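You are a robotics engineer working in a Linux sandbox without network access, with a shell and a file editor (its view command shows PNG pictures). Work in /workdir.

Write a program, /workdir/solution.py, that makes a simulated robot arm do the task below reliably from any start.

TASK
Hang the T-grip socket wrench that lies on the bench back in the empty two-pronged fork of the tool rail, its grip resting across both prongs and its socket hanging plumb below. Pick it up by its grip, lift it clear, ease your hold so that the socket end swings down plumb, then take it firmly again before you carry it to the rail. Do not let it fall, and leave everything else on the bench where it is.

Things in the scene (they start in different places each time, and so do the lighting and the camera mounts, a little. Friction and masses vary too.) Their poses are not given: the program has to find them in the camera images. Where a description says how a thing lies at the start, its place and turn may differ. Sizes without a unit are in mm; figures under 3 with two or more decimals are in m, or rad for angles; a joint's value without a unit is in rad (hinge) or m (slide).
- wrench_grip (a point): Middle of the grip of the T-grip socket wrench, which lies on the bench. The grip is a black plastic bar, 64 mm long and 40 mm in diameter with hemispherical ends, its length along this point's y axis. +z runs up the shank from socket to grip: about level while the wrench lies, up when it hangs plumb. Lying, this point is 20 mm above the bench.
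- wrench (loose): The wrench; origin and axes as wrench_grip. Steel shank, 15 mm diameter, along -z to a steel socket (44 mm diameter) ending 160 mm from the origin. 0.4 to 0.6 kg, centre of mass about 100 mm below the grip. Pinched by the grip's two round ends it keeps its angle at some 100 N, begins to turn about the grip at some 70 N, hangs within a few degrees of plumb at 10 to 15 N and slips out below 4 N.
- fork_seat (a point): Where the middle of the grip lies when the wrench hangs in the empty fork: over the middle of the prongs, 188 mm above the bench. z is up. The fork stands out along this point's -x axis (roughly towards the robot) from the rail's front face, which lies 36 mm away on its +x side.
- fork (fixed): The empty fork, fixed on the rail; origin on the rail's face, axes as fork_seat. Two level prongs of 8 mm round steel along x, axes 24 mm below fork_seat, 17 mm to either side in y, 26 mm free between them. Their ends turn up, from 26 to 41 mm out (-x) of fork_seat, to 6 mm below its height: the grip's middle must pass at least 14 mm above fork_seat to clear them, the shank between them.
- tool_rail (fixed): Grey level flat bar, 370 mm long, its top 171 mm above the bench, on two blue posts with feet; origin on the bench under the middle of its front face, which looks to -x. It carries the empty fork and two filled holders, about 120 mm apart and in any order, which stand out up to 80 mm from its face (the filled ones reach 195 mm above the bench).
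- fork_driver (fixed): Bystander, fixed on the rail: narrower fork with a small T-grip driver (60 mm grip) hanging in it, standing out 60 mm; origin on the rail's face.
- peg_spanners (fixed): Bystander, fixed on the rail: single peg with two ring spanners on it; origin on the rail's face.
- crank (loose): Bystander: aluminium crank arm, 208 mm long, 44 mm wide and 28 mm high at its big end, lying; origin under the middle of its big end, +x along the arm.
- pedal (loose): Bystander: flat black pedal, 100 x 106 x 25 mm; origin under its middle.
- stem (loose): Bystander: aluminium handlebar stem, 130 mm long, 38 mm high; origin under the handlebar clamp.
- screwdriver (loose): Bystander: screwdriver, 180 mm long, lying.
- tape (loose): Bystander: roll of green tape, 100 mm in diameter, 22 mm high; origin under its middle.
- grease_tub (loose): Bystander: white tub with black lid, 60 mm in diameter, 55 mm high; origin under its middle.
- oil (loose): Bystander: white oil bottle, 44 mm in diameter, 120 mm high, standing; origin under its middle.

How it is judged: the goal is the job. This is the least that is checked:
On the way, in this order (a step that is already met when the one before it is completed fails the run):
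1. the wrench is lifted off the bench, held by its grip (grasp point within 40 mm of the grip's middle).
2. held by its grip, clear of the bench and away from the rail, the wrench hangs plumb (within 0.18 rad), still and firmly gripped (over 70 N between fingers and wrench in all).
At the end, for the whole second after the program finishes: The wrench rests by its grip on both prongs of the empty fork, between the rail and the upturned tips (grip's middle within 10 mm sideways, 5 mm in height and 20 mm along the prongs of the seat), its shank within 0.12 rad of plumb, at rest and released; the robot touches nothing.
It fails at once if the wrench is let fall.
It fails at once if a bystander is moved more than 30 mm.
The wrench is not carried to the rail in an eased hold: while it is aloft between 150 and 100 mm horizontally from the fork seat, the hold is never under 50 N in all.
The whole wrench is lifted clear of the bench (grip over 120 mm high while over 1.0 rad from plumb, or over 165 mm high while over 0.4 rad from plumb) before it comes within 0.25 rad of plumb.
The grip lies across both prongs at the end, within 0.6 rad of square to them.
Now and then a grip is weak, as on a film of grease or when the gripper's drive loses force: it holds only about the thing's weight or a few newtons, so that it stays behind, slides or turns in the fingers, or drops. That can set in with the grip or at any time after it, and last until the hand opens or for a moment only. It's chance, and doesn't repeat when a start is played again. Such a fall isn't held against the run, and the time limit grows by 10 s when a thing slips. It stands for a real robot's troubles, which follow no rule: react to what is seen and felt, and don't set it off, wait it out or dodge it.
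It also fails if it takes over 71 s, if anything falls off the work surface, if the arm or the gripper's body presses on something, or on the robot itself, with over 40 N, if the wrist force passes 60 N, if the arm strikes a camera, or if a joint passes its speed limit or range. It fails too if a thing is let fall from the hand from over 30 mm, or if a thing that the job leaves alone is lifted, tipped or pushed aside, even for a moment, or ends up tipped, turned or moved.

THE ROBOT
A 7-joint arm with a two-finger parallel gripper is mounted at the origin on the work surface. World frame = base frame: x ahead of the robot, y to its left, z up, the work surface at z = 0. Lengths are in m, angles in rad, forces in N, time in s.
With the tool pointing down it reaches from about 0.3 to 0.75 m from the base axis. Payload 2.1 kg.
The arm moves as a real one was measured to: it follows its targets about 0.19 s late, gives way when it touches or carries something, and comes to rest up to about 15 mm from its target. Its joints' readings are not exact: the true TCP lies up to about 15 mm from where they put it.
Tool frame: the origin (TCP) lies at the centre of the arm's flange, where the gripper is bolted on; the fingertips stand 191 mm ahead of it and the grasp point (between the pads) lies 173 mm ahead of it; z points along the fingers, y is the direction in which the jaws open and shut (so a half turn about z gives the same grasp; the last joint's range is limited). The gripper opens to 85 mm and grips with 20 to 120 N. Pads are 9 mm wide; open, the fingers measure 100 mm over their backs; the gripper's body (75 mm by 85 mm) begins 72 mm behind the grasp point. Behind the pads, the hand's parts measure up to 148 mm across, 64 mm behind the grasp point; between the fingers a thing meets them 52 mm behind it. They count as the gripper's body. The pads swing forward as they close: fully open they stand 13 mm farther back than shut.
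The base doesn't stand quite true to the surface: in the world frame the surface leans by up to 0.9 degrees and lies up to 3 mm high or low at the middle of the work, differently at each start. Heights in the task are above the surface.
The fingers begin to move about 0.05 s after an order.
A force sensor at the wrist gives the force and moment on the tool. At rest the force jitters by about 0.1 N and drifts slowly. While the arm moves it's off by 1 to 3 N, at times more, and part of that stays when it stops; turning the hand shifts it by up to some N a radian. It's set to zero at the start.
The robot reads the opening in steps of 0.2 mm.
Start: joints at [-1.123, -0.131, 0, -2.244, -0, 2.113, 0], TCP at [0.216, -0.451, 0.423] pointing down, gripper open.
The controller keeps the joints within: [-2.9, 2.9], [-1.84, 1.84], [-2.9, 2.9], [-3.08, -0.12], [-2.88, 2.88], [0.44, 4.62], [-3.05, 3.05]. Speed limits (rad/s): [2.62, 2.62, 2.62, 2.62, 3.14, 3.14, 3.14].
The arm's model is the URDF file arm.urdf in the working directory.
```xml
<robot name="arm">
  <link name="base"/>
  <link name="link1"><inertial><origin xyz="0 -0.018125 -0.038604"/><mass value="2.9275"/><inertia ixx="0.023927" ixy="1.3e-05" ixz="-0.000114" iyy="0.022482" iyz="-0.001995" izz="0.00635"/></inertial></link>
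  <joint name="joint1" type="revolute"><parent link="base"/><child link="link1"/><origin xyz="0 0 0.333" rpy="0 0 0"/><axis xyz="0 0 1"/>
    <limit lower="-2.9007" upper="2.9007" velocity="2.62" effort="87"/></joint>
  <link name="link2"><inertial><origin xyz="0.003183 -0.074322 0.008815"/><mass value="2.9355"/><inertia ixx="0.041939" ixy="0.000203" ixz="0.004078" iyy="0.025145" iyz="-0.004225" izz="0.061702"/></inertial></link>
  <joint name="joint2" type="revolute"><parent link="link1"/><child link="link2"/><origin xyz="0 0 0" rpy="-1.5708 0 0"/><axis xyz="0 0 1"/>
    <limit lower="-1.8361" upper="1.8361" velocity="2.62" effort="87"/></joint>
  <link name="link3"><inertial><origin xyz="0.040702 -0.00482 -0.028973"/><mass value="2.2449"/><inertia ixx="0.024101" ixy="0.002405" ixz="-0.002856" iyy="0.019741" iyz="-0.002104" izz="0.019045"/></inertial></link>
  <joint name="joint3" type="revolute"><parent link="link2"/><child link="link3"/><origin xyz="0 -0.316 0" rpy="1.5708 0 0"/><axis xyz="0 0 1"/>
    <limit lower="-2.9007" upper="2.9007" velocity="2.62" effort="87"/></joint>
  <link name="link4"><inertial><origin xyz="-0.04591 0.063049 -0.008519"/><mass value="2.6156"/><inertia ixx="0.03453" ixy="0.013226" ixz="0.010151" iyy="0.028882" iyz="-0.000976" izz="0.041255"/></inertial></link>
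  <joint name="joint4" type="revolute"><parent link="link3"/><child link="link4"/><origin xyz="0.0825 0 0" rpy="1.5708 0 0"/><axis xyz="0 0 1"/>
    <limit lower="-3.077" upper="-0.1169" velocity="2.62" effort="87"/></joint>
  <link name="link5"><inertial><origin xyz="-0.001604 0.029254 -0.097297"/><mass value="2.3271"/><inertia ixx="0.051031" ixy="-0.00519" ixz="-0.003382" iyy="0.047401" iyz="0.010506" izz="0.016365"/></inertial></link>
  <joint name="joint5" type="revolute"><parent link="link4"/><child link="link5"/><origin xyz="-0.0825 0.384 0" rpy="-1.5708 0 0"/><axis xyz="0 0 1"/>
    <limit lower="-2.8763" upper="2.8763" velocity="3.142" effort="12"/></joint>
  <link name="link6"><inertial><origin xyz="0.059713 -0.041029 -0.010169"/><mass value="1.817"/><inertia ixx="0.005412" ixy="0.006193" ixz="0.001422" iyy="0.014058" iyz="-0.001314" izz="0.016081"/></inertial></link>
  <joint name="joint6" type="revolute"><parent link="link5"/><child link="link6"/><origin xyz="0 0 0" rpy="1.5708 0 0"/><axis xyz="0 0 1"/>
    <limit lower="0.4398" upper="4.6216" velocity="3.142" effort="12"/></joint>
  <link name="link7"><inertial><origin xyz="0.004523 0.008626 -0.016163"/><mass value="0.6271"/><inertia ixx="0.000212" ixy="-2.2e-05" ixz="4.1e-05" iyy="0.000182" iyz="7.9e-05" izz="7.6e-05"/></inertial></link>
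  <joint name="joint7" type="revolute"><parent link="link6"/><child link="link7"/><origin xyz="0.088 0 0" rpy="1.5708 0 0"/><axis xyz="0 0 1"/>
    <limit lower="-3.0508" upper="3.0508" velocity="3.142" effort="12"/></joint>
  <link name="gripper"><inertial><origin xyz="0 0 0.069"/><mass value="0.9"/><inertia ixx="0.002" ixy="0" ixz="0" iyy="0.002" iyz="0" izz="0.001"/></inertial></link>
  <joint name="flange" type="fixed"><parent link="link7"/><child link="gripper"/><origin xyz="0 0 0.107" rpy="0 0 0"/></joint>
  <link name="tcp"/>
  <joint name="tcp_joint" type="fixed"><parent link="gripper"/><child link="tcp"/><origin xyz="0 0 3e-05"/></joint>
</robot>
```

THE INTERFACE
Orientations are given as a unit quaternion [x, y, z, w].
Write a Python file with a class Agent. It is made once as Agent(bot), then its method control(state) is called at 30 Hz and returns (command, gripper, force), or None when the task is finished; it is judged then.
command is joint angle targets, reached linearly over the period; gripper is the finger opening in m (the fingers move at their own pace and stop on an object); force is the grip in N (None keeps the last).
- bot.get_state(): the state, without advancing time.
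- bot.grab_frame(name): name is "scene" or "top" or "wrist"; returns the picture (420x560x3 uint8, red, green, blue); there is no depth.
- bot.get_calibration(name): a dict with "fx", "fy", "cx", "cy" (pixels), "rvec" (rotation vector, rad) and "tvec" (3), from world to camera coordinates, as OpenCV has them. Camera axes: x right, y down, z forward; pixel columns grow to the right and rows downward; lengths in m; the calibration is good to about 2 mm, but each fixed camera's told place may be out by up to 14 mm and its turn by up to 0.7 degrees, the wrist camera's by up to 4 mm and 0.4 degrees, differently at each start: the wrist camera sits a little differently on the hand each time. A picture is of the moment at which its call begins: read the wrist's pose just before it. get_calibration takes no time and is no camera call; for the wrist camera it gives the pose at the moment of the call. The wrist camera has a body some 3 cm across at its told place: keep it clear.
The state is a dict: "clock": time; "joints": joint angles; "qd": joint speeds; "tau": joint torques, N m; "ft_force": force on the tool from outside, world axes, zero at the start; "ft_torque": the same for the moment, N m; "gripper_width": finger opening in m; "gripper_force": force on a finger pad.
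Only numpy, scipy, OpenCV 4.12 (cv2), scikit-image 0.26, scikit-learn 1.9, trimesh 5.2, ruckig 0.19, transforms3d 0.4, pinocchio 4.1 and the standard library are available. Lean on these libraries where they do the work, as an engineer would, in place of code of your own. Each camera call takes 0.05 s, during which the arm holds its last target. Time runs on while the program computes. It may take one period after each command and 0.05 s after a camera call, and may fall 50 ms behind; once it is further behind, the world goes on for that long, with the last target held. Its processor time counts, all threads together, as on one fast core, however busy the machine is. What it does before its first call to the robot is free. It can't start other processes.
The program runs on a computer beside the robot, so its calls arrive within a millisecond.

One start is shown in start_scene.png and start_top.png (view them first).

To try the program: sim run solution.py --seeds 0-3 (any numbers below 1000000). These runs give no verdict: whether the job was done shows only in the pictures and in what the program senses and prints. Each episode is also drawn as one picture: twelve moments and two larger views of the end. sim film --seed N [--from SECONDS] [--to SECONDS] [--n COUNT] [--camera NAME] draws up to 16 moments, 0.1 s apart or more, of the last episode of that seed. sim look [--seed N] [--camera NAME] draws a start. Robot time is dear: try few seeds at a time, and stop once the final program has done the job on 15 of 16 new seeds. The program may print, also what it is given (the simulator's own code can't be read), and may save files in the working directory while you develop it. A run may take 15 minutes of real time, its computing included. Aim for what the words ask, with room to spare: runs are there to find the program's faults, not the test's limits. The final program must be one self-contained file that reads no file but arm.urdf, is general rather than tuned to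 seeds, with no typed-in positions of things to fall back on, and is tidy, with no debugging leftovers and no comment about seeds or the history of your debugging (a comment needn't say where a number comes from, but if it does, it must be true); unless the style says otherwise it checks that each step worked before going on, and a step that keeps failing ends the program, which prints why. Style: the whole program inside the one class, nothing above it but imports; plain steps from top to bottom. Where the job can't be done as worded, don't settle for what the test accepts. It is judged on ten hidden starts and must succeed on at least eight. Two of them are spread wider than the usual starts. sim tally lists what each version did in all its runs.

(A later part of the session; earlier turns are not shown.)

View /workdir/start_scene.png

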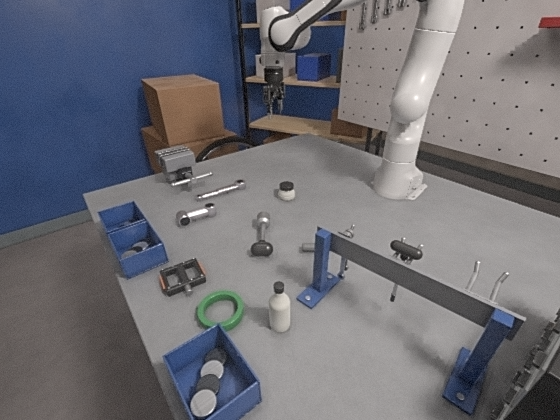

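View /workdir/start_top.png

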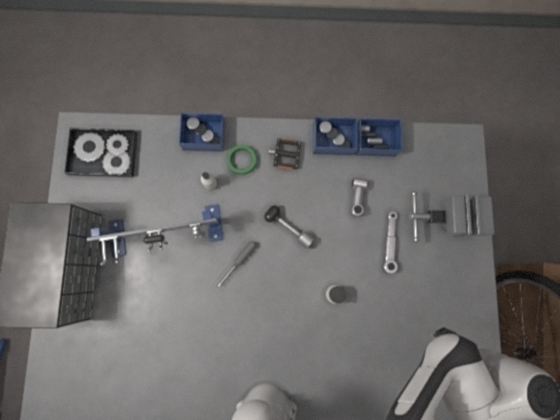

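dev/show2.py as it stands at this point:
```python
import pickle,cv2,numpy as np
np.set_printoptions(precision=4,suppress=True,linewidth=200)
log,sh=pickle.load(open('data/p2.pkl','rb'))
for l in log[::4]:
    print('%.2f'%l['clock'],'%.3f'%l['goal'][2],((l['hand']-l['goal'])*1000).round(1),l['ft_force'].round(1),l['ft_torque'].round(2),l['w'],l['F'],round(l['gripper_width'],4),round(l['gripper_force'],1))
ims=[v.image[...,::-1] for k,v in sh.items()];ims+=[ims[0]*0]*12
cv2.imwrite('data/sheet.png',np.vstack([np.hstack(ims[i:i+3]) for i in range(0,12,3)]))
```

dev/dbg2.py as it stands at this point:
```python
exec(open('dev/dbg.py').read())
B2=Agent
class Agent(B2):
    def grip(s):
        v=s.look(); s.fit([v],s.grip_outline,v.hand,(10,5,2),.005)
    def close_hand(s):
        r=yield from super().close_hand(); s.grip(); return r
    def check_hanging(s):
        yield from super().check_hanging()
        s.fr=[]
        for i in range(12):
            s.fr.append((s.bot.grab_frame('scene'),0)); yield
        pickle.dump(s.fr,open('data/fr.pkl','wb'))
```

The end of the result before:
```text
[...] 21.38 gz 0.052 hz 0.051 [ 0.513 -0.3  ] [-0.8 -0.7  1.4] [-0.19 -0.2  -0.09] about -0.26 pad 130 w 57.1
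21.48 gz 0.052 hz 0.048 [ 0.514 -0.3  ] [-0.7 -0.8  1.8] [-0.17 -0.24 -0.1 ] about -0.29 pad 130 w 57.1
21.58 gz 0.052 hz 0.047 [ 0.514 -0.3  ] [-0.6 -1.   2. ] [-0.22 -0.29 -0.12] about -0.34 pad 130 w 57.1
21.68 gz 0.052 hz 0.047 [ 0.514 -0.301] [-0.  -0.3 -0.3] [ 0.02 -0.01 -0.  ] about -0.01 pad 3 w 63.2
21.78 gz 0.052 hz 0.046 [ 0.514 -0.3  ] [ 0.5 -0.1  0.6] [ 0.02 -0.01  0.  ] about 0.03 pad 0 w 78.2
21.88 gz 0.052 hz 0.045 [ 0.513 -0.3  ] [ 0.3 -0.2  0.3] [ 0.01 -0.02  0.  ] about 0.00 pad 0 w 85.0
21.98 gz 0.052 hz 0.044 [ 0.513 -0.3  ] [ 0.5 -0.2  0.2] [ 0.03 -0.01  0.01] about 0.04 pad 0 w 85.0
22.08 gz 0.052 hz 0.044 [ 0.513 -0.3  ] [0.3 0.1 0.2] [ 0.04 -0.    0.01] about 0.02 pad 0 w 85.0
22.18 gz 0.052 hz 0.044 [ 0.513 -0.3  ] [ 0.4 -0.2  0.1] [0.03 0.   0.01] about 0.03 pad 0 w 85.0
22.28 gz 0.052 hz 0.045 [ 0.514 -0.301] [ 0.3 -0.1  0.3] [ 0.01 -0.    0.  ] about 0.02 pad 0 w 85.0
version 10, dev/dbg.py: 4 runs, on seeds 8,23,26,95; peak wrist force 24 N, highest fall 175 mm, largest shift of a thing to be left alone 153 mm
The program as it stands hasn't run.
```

```bash
cd /workdir && cat > dev/pads.py <<'E'
import pickle,glob,re,sys
exec(open('solution.py').read())
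a=Agent(None);ims=[]
for f in sorted(glob.glob('data/r_*.pkl'))[2:]:
    log,sh,notes=pickle.load(open(f,'rb'))
    m=[n for n in notes if re.search(r'\[\s*(-?[\d.]+)\s+(-?[\d.]+)\s*\]$',n.strip())]
    if not m: continue
    a.mount=np.array(list(map(float,re.search(r'\[\s*(-?[\d.]+)\s+(-?[\d.]+)\s*\]$',m[0].strip()).groups())))/1e3
    t,v=[(t,v) for t,v in sh if v.on_wrist and v.hand[2]<0.04][0]
    K=4;im=cv2.resize(np.clip(255*(v.image[...,::-1]/255.)**.7,0,255).astype(np.uint8),None,fx=K,fy=K,interpolation=cv2.INTER_CUBIC)
    l=min(log,key=lambda l:abs(l['clock']-t));pin.framesForwardKinematics(a.model,a.data,np.array(l['joints']));T=a.data.oMf[a.tcp]
    for y in (-.0425,.0425):
        for x in (-.0045,.0045):
            for z in np.arange(.178,.14,-.004):
                p=(a.project(v,T.translation+T.rotation@[x,y,z])+.5)*K-.5;cv2.circle(im,tuple(p.round().astype(int).tolist()),2,(0,0,255) if x>0 else (0,255,0),-1)
    print(f,a.mount*1e3,a.project(v,T.translation+T.rotation@[0,0,.173]),v.matrix[:,:3]@v.matrix[2,:3])
    im=im[265*K:375*K];ims.append(np.hstack([im[:,110*K:200*K],im[:,320*K:400*K]]))
while len(ims)%2: ims.append(ims[0]*0)
cv2.imwrite('data/sheet.png',np.vstack([np.hstack(ims[i:i+2]) for i in range(0,len(ims),2)]))
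E
python dev/pads.py; for t in 1799219721 1799219922 1799220019 1799220020; do python - <<E
import pickle,glob
log,sh,notes=pickle.load(open(glob.glob('data/r_${t}*')[0],'rb'));print('\n'.join(n for n in notes if 'fit grip' in n or '>' in n)[:2200]);print()
E
done
```

View /workdir/data/sheet.png

```text
data/r_1799219465_9234.pkl [-3.8984 -1.9228] [242.64588072 277.29672441] [277.47898914 207.74348      1.        ]
data/r_1799219721_5006.pkl [-3.8816  3.0722] [233.63092302 277.20495444] [277.47898914 207.74348      1.        ]
data/r_1799219922_5006.pkl [-3.743   3.0762] [233.61025234 276.98591443] [277.47898914 207.74348      1.        ]
data/r_1799220019_5420.pkl [-5.7563 -0.4707] [240.13258302 280.19538855] [277.47898914 207.74348      1.        ]
data/r_1799220020_9234.pkl [-2.7616  0.8012] [237.84807234 274.29850253] [277.47898914 207.74348      1.        ]
data/r_1799220043_1939.pkl [-3.7864  2.8677] [233.98247725 277.04079106] [277.47898914 207.74348      1.        ]
data/r_1799220045_0056.pkl [-5.7086  3.1631] [233.61974295 280.10538218] [277.47898914 207.74348      1.        ]
data/r_1799220446_0056.pkl [-5.6106  3.4729] [233.05362017 279.94927148] [277.47898914 207.74348      1.        ]
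data/r_1799220460_1939.pkl [-3.787   2.8188] [234.06975291 277.04818352] [277.47898914 207.74348      1.        ]
  0.0 >find_fork
  4.3 >find_wrench
  8.5 fit grip_outline [ 0.7015 -0.1554  0.0232  2.5937] q1.00 inhand [  15.1   -4.5 -117.7] 0.015 
 11.1 fit grip_outline [ 0.7001 -0.151   0.0223  2.5962] q1.00 inhand [   3.8   -6.7 -127.1] 0.037 [-3.8816  3.0722]
 11.1 >pick_up
 13.1 fit grip_outline [ 0.6999 -0.1505  0.0246  2.5942] q0.98 inhand [  1.6   0.3 -40. ] 0.000 
 15.7 fit grip_outline [ 0.7002 -0.1507  0.0267  2.5937] q0.93 inhand [ 1.  -0.2  0.9] 0.001 
 16.3 fit grip_outline [ 0.7005 -0.1507  0.0262  2.5982] q0.90 inhand [ 1.6 -0.1 -1.8] 0.005 
 16.3 >lift_clear
 22.2 >swing_plumb
 22.2 fit grip_outline [ 0.3568 -0.0601  0.2924  2.639 ] q0.88 inhand [ 0.9  0.3 -0.7] -0.006 
 25.5 fit grip_outline [ 0.3591 -0.0599  0.2976  2.653 ] q0.92 inhand [ 0.8  0.4 -2.2] 0.011 
 26.0 fit grip_outline [ 0.3592 -0.0599  0.2977  2.653 ] q0.88 inhand [ 0.7  0.3 -2.2] 0.011 
 26.0 fit grip_outline [ 0.3592 -0.06    0.2978  2.6534] q0.88 inhand [ 0.7  0.4 -2.2] 0.012 
 26.3 fit grip_outline [ 0.3593 -0.06    0.2978  2.6548] q0.93 inhand [ 0.7  0.4 -2.2] 0.013 
 27.3 fit grip_outline [ 0.3593 -0.06    0.2978  2.6553] q0.92 inhand [ 0.7  0.4 -2.2] 0.013 
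 27.3 fit grip_outline [ 0.3593 -0.0599  0.2977  2.6549] q0.92 inhand [ 0.7  0.3 -2.3] 0.013 
 27.6 fit grip_outline [ 0.3594 -0.0601  0.2979  2.6563] q0.92 inhand [ 0.5  0.4 -2.1] 0.014 
 28.2 fit grip_outline [ 0.3594 -0.0601  0.2979  2.6567] q0.92 inhand [ 0.6  0.4 -2.1] 0.015 
 28.7 fit grip_outline [ 0.3598 -0.0599  0.2961  2.6566] q0.87 inhand [ 0.8  0.3 -4.1] 0.015 
 28.7 fit grip_outline [ 0.3598 -0.0599  0.2961  2.655 ] q0.92 inhand [ 0.8  0.3 -4.1] 0.013 
 28.7 >carry_to_fork
 30.4 >hang_in_fork
 32.1 fit grip_outline [0.5062 0.2825 0.2306 3.2381] q0.90 inhand [ 0.9  0.3 -4.2] 0.012 
 37.0 >lower_onto
 37.7 >let_go
 37.7 fit grip_outline [0.5919 0.28   0.1997 3.2335] q0.90 inhand [ 1.3  0.2 -4.4] 0.008 
 39.3 fit grip_outline [0.5911 0.2797 0.1999 3.2356] q0.88 inhand [ 1.2  0.4 -2.5] 0.010 
 40.9 >check_hanging
 41.9 fit grip_outline [ 0.5884  0.2784  0.1965 -0.0482] q1.00 inhand [  8.8   3.4 -95.8] -0.129 

  0.0 >find_fork
  2.8 >find_wrench
  7.4 fit grip_outline [ 0.7014 -0.1553  0.0234  2.5877] q1.00 inhand [  14.5   -4.5 -113. ] 0.009 
  9.9 fit grip_outline [ 0.7    -0.1509  0.0227  2.5911] q1.00 inhand [   3.    -6.2 -125.9] 0.036 [-3.743   3.0762]
  9.9 >pick_up
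 12.1 fit grip_outline [ 0.7    -0.1507  0.0252  2.5993] q1.00 inhand [ -0.1  -0.7 -40. ] 0.011 
 14.5 fit grip_outline [ 0.7    -0.1506  0.0266  2.5978] q0.95 inhand [ 0.4 -0.6  0.9] -0.002 
 15.1 fit grip_outline [ 0.7003 -0.151   0.0262  2.5887] q0.88 inhand [ 0.9 -0.1 -2. ] -0.011 
 15.1 >lift_clear
 20.1 >swing_plumb
 24.1 fit grip_outline [ 0.3635 -0.0571  0.3     2.6639] q0.93 inhand [-3.   0.3 -0.8] 0.019 
 24.5 fit grip_outline [ 0.3626 -0.0599  0.2975  2.6571] q0.92 inhand [-2.9  0.2 -2.7] 0.019 
 24.5 fit grip_outline [ 0.3625 -0.0599  0.2974  2.655 ] q0.92 inhand [-2.9  0.1 -2.8] 0.017 
 24.5 >carry_to_fork
 26.2 >lower_into_fork
 27.9 fit grip_outline [0.511  0.2794 0.2331 3.2634] q0.90 inhand [-3.   0.3 -2.6] 0.016 
 31.7 >lower_onto
 32.8 >release
 38.2 >check_hanging
 38.3 fit grip_outline [0.5959 0.2818 0.1979 0.0434] q0.95 inhand [  4.1   2.5 -90.4] -0.035 

  0.0 >find_fork
  3.6 >find_wrench
  8.7 fit grip_outline [ 0.5841 -0.1783  0.0186 -2.6293] q1.00 inhand [  -6.4   18.9 -121.2] 0.022 
 11.1 fit grip_outline [ 0.589  -0.1752  0.0188 -2.6155] q1.00 inhand [   7.2    2.4 -131.2] 0.049 [-5.7563 -0.4707]
 11.1 >pick_up
 13.6 fit grip_outline [ 0.5882 -0.1752  0.0208 -2.6138] q1.00 inhand [ -4.6   3.2 -47.7] 0.001 
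 16.4 fit grip_outline [ 0.5879 -0.1753  0.0224 -2.6048] q1.00 inhand [-1.7  1.1  0.4] 0.009 
 17.0 >lift_clear
 20.5 >swing_plumb
 24.7 fit grip_outline [ 0.52   -0.1208  0.298   0.5222] q0.83 inhand [ 1.1 -0.7 -1.8] -0.066 
 25.2 fit grip_outline [ 0.5209 -0.1186  0.2956  0.5282] q0.95 inhand [ 1.4 -0.9 -4. ] -0.064 
 25.2 >carry_to_fork
 28.4 >lower_into_fork
 30.2 fit grip_outline [0.3349 0.4312 0.2291 3.0962] q0.93 inhand [ 1.8 -0.8 -4.6] -0.071 
 34.2 >lower_onto
 35.6 >release
 39.0 >check_hanging
 39.1 fit grip_outline [ 0.4279  0.4355  0.1833 -0.0717] q1.00 inhand [  5.    3.2 -91.7] -0.081 

  0.0 >find_fork
  3.5 >find_wrench
  8.1 fit grip_outline [ 0.5649 -0.4259  0.0273  2.2317] q1.00 inhand [  -3.4    2.3 -111.8] 0.078 
 10.5 fit grip_outline [ 0.5658 -0.4287  0.0274  2.2422] q1.00 inhand [   1.7    0.7 -122.4] -0.004 [-2.7616  0.8012]
 10.5 >pick_up
 12.5 fit grip_outline [ 0.5656 -0.4277  0.0291  2.2526] q0.98 inhand [  0.2   2.6 -44.5] 0.011 
 17.9 fit grip_outline [ 0.5659 -0.4265  0.0306  2.2203] q0.98 inhand [ 13.    4.  -51.4] -0.020 
 20.8 fit grip_outline [ 0.5654 -0.4255  0.0315  2.2248] q0.98 inhand [-2.9 -0.3  2. ] 0.001 
 21.3 >lift_clear
 26.0 >swing_plumb
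 30.9 fit grip_outline [ 0.3804 -0.3812  0.3    -1.0233] q0.98 inhand [1.  0.4 0. ] 0.044 
 31.4 fit grip_outline [ 0.3804 -0.3812  0.2982 -1.028 ] q0.90 inhand [ 1.1  0.4 -1.7] 0.039 
 31.4 >carry_to_fork
 33.8 >lower_into_fork
 35.4 fit grip_outline [0.5276 0.1088 0.2341 3.2533] q0.88 inhand [ 1.2  0.2 -1.8] 0.044 
 39.4 >lower_onto
 40.8 >release
 44.4 >check_hanging
 44.6 fit grip_outline [0.613  0.1236 0.1955 0.0476] q1.00 inhand [  9.8   1.3 -91.5] -0.011
```

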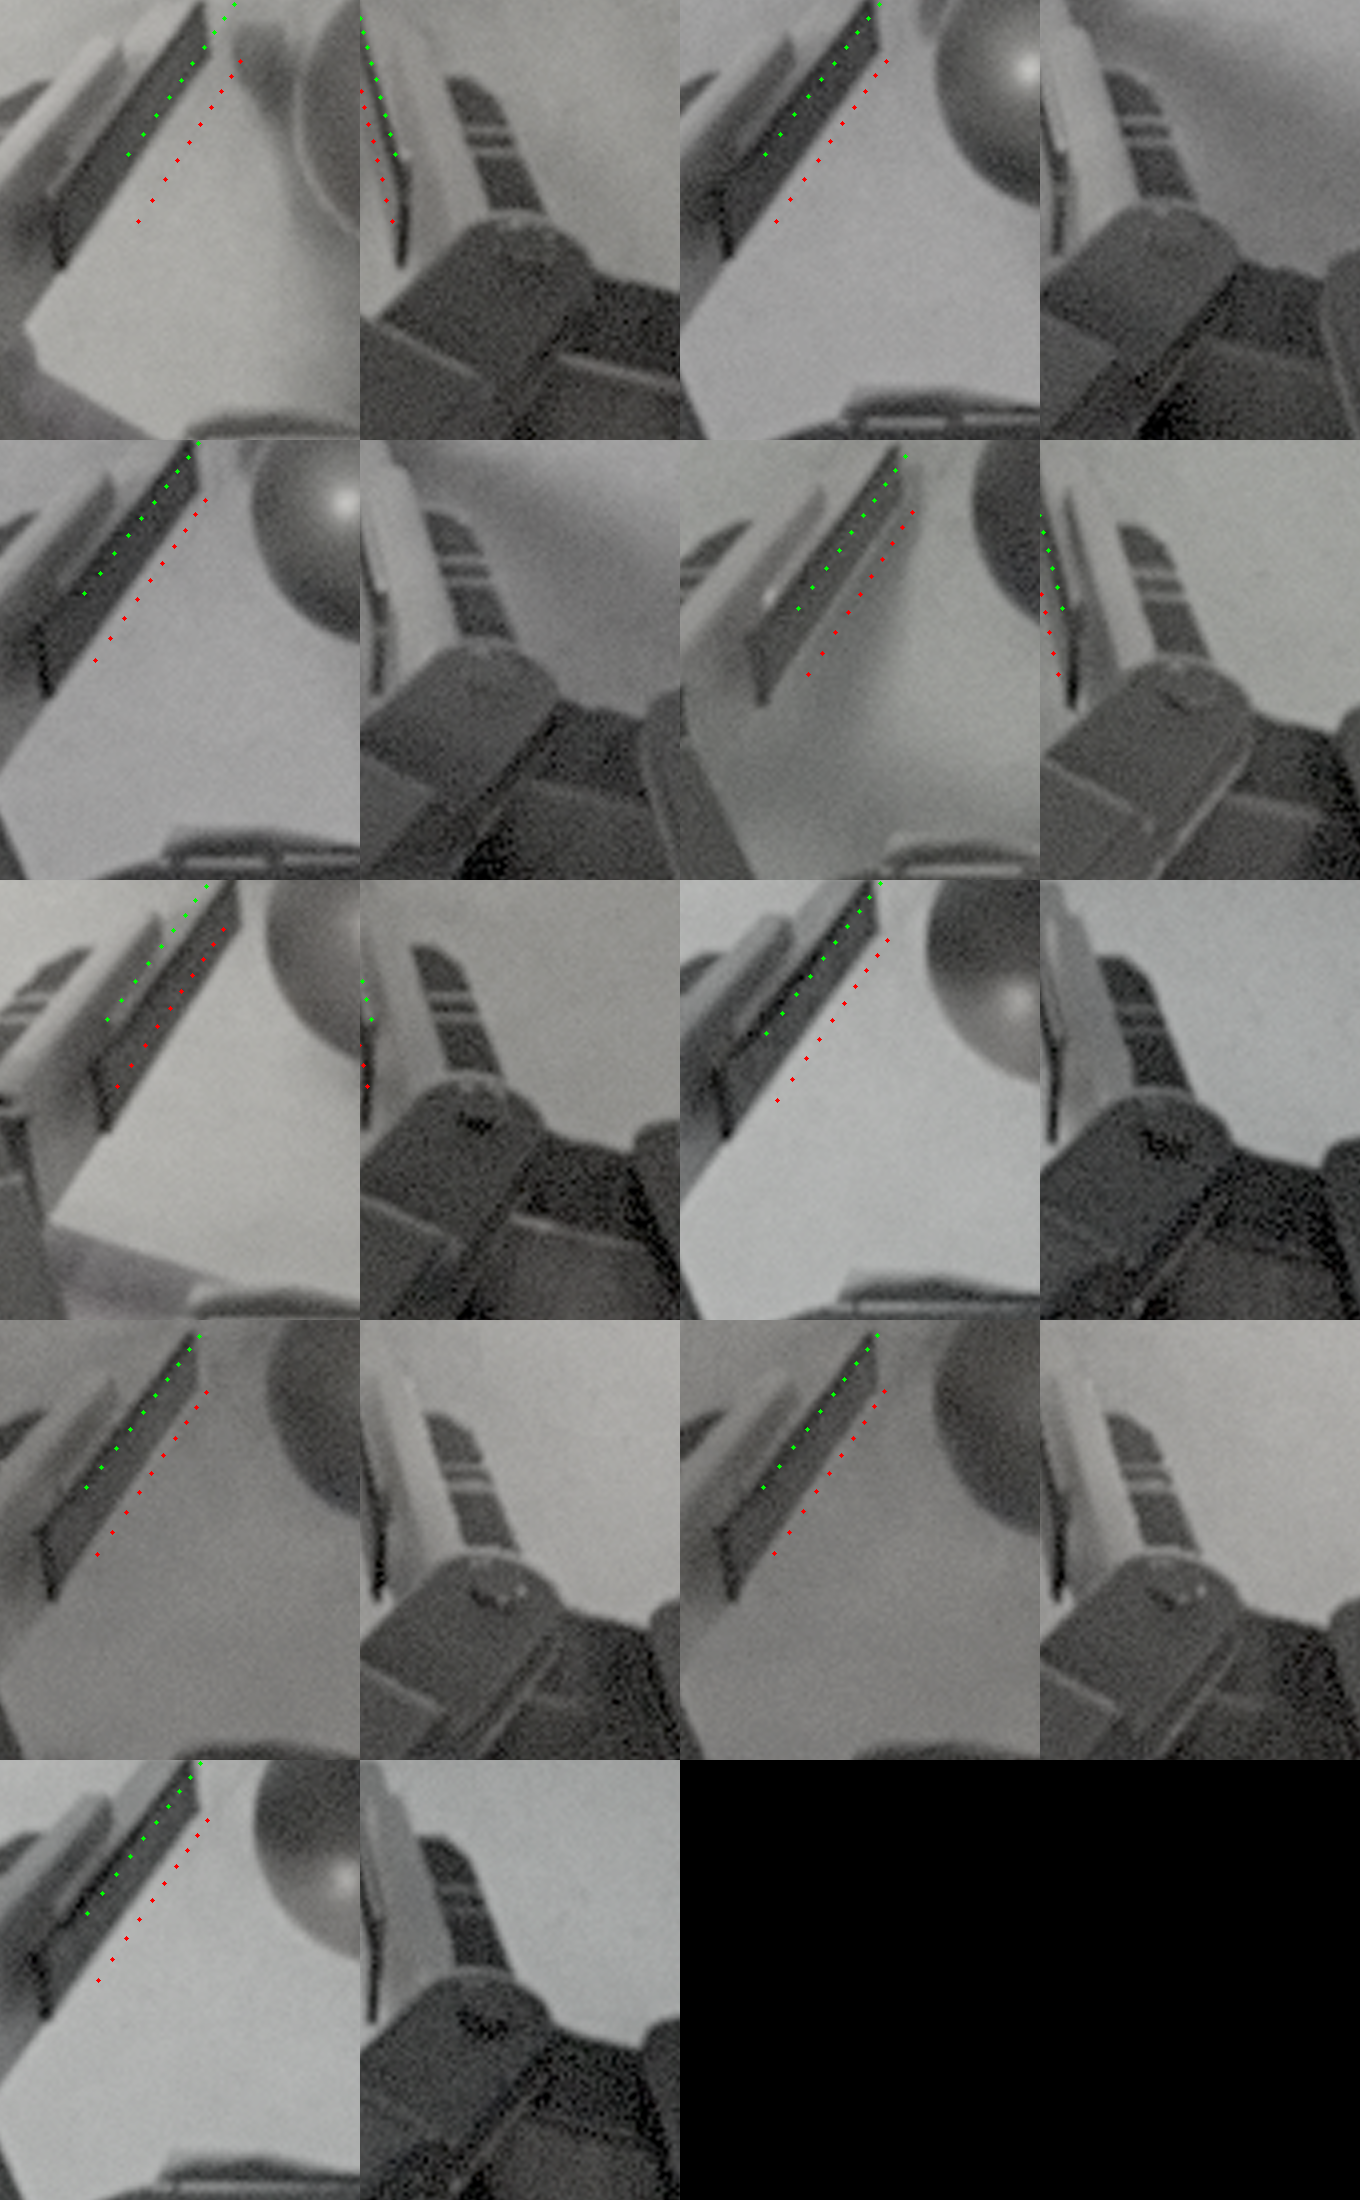

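```bash
cd /workdir && cat > dev/edge.py <<'E'
exec(open('dev/dbg.py').read())
Dbg=Agent
class Agent(Dbg):
    def job(s):
        s.start_servo(); s.lim=69; ov=s.look('top'); s.rail=s.spot_rail(ov); s.seat=s.rail+[0,0,.188,0]
        yield from s.find_wrench(ov); g=s.wrench
        yaw=lambda: s.goal[3]+s.wrap(2*(g[3]-s.goal[3]))/2
        yield from s.move(np.r_[g[:2],g[2]+.05,yaw()],.15,.4); yield from s.settle(.004)
        g,_=s.fit([s.look()],s.grip_outline,g,(8,4,2)); print('mount',s.mount*1e3,'side',np.cos(g[3]-s.goal[3]))
        yield from s.move(np.r_[g[:2],g[2]+.004,yaw()],.06,.4); yield from s.settle(.002)
        for x,z in [(-2,0),(0,0),(1.5,0),(3,0),(4.5,0),(6,0),(-2,-6),(-2,3),(-4,0),(-5.5,0),(-7,0),(-8.5,0),(-10,0),(-2,-3),(3,-3),(-7,-3)]:
            g=s.find_grip(s.look(),g,0.018)
            yield from s.move(np.r_[s.place(np.r_[g[:3],yaw()],[-x/1e3,0,-z/1e3]),yaw()],.06,.4); yield from s.settle(.001,1.3)
            v=s.look(); g,q=s.fit([v],s.grip_outline,g,(8,4,2)); a=s.in_hand(v,g)*1e3
            yield from s.close_hand(); s.trimming=False; yield from s.wait(.2)
            v=s.look(); g2,q=s.fit([v],s.grip_outline,g,(10,5,2),.005)
            print(a.round(1),'->',(s.in_hand(v,g2)*1e3).round(1),'q%.2f w%.1f F%.0f'%(q,s.state['gripper_width']*1e3,s.state['gripper_force']))
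            s.opening=s.OPEN; yield from s.wait(.45); s.trimming=True
E
sim run dev/edge.py --seeds 31,40
```

```text
seed 31: ran (56.43 s, 3.55 s of it while the program computed)
  peaks (forces smoothed over 0.04 s; joint_speed as a share of its limit): {'wrist_N': 7.41, 'joint_speed': 0.6}
  printed:
    mount [-0.178  -1.9155] side -0.9999788593664429
    [-1.9  0.3  0.2] -> [-1.6 -0.6 -2.9] q0.93 w57.9 F129
    [-0.2  0.2  0.1] -> [ 0.3 -0.6 -3.1] q0.97 w57.9 F128
    [ 1.5 -0.2  1.5] -> [ 2.1 -0.7 -2. ] q0.93 w58.1 F128
    [ 2.9 -0.   1.2] -> [ 3.6 -0.8 -2.3] q0.92 w57.7 F128
    [ 4.3 -0.4  0.8] -> [ 5.2 -0.7 -3.4] q0.92 w57.1 F128
    [ 5.9 -0.1  0.3] -> [ 7.1 -0.9 -4.1] q0.88 w56.5 F127
    [-1.6  0.2 -6.4] -> [-1.5 -0.5 -9.5] q0.92 w57.1 F128
    [-3.   0.9  6.2] -> [-2.8 -0.6  3.7] q0.93 w58.5 F129
    [-5.3  1.5 -0.6] -> [-4.7 -0.6 -3.7] q0.95 w57.3 F128
    [-5.4  0.2 -0.5] -> [-5.3 -0.6 -3.8] q0.92 w57.1 F128
    [-6.6  0.1  0.2] -> [-6.6 -0.5 -3.3] q0.92 w56.7 F127
    [-8.4  0.  -0.1] -> [-8.2 -0.5 -3.1] q0.92 w56.0 F125
    [-10.1   0.2   0.2] -> [-9.9 -0.4 -2.7] q0.90 w55.0 F122
    [-2.4  0.2 -3.5] -> [-7.4  4.3 -4.7] q0.05 w0.0 F0
    Traceback (most recent call last):
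      File "<string>", line 36, in control
      File "<string>", line 79, in control
      File "/workdir/dev/edge.py", line 13, in job
        yield from s.move(np.r_[s.place(np.r_[g[:3],yaw()],[-x/1e3,0,-z/1e3]),yaw()],.06,.4); yield from s.settle(.001,1.3)
                                              ~^^^^
    TypeError: 'NoneType' object is not subscriptable
    
    TAG 1799221001_5235
seed 40: ran (61.76 s, 3.56 s of it while the program computed)
  peaks (forces smoothed over 0.04 s; joint_speed as a share of its limit): {'wrist_N': 9.55, 'joint_speed': 0.6}
  printed:
    mount [-3.7043  4.8097] side 0.9992134386617546
    [-2.1  0.8  2.8] -> [-1.8  0.5  0.6] q0.88 w58.7 F128
    [-0.1  0.1 -0.1] -> [ 0.1  0.5 -2.5] q0.92 w58.3 F128
    [ 3.3  0.5 -0.4] -> [ 3.1  0.2 -3.2] q0.90 w58.1 F128
    [ 3.5  0.3 -1. ] -> [ 4.5  0.2 -4. ] q0.90 w57.7 F128
    [ 6.4 -0.9 -0.2] -> [0.6 2.  4.1] q0.83 w56.5 F126
    [ 6.2  0.9 -0.9] -> [0.2 1.9 3.8] q0.83 w56.7 F127
    [-3.   0.3 -5.8] -> [-2.8  0.4 -8.3] q0.90 w57.5 F129
    [-3.2  0.9  5.4] -> [-2.5  0.6  1.4] q0.90 w58.7 F129
    [-4.1  0.5  0.7] -> [-3.3 -0.7 -2.5] q0.67 w56.5 F127
    [-6.4 -0.  -1.3] -> [-5.9 -0.1 -3.7] q0.73 w57.1 F128
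    [-7.8  1.3 -0.3] -> [-7.9  0.5 -2. ] q0.95 w56.7 F127
    [-8.1  1.1  1. ] -> [-6.8 -0.2 -3.6] q0.72 w56.7 F128
    [-10.3   0.4   0.4] -> [-10.8   0.1   0.3] q0.68 w56.5 F127
    [-3.1  1.3 -3.5] -> [-2.1  0.3 -5.6] q0.93 w57.9 F128
    [ 3.9  0.3 -3.6] -> [ 4.7 -0.  -6.7] q0.87 w57.3 F128
    [-7.6  0.9 -2.8] -> [-7.5  0.6 -5.4] q0.88 w56.5 F127
    TAG 1799221016_7534
seed 31 drawn, picture: /workdir/pics/film_21_31.png
seed 40 drawn, picture: /workdir/pics/film_21_40.png
2 run
```

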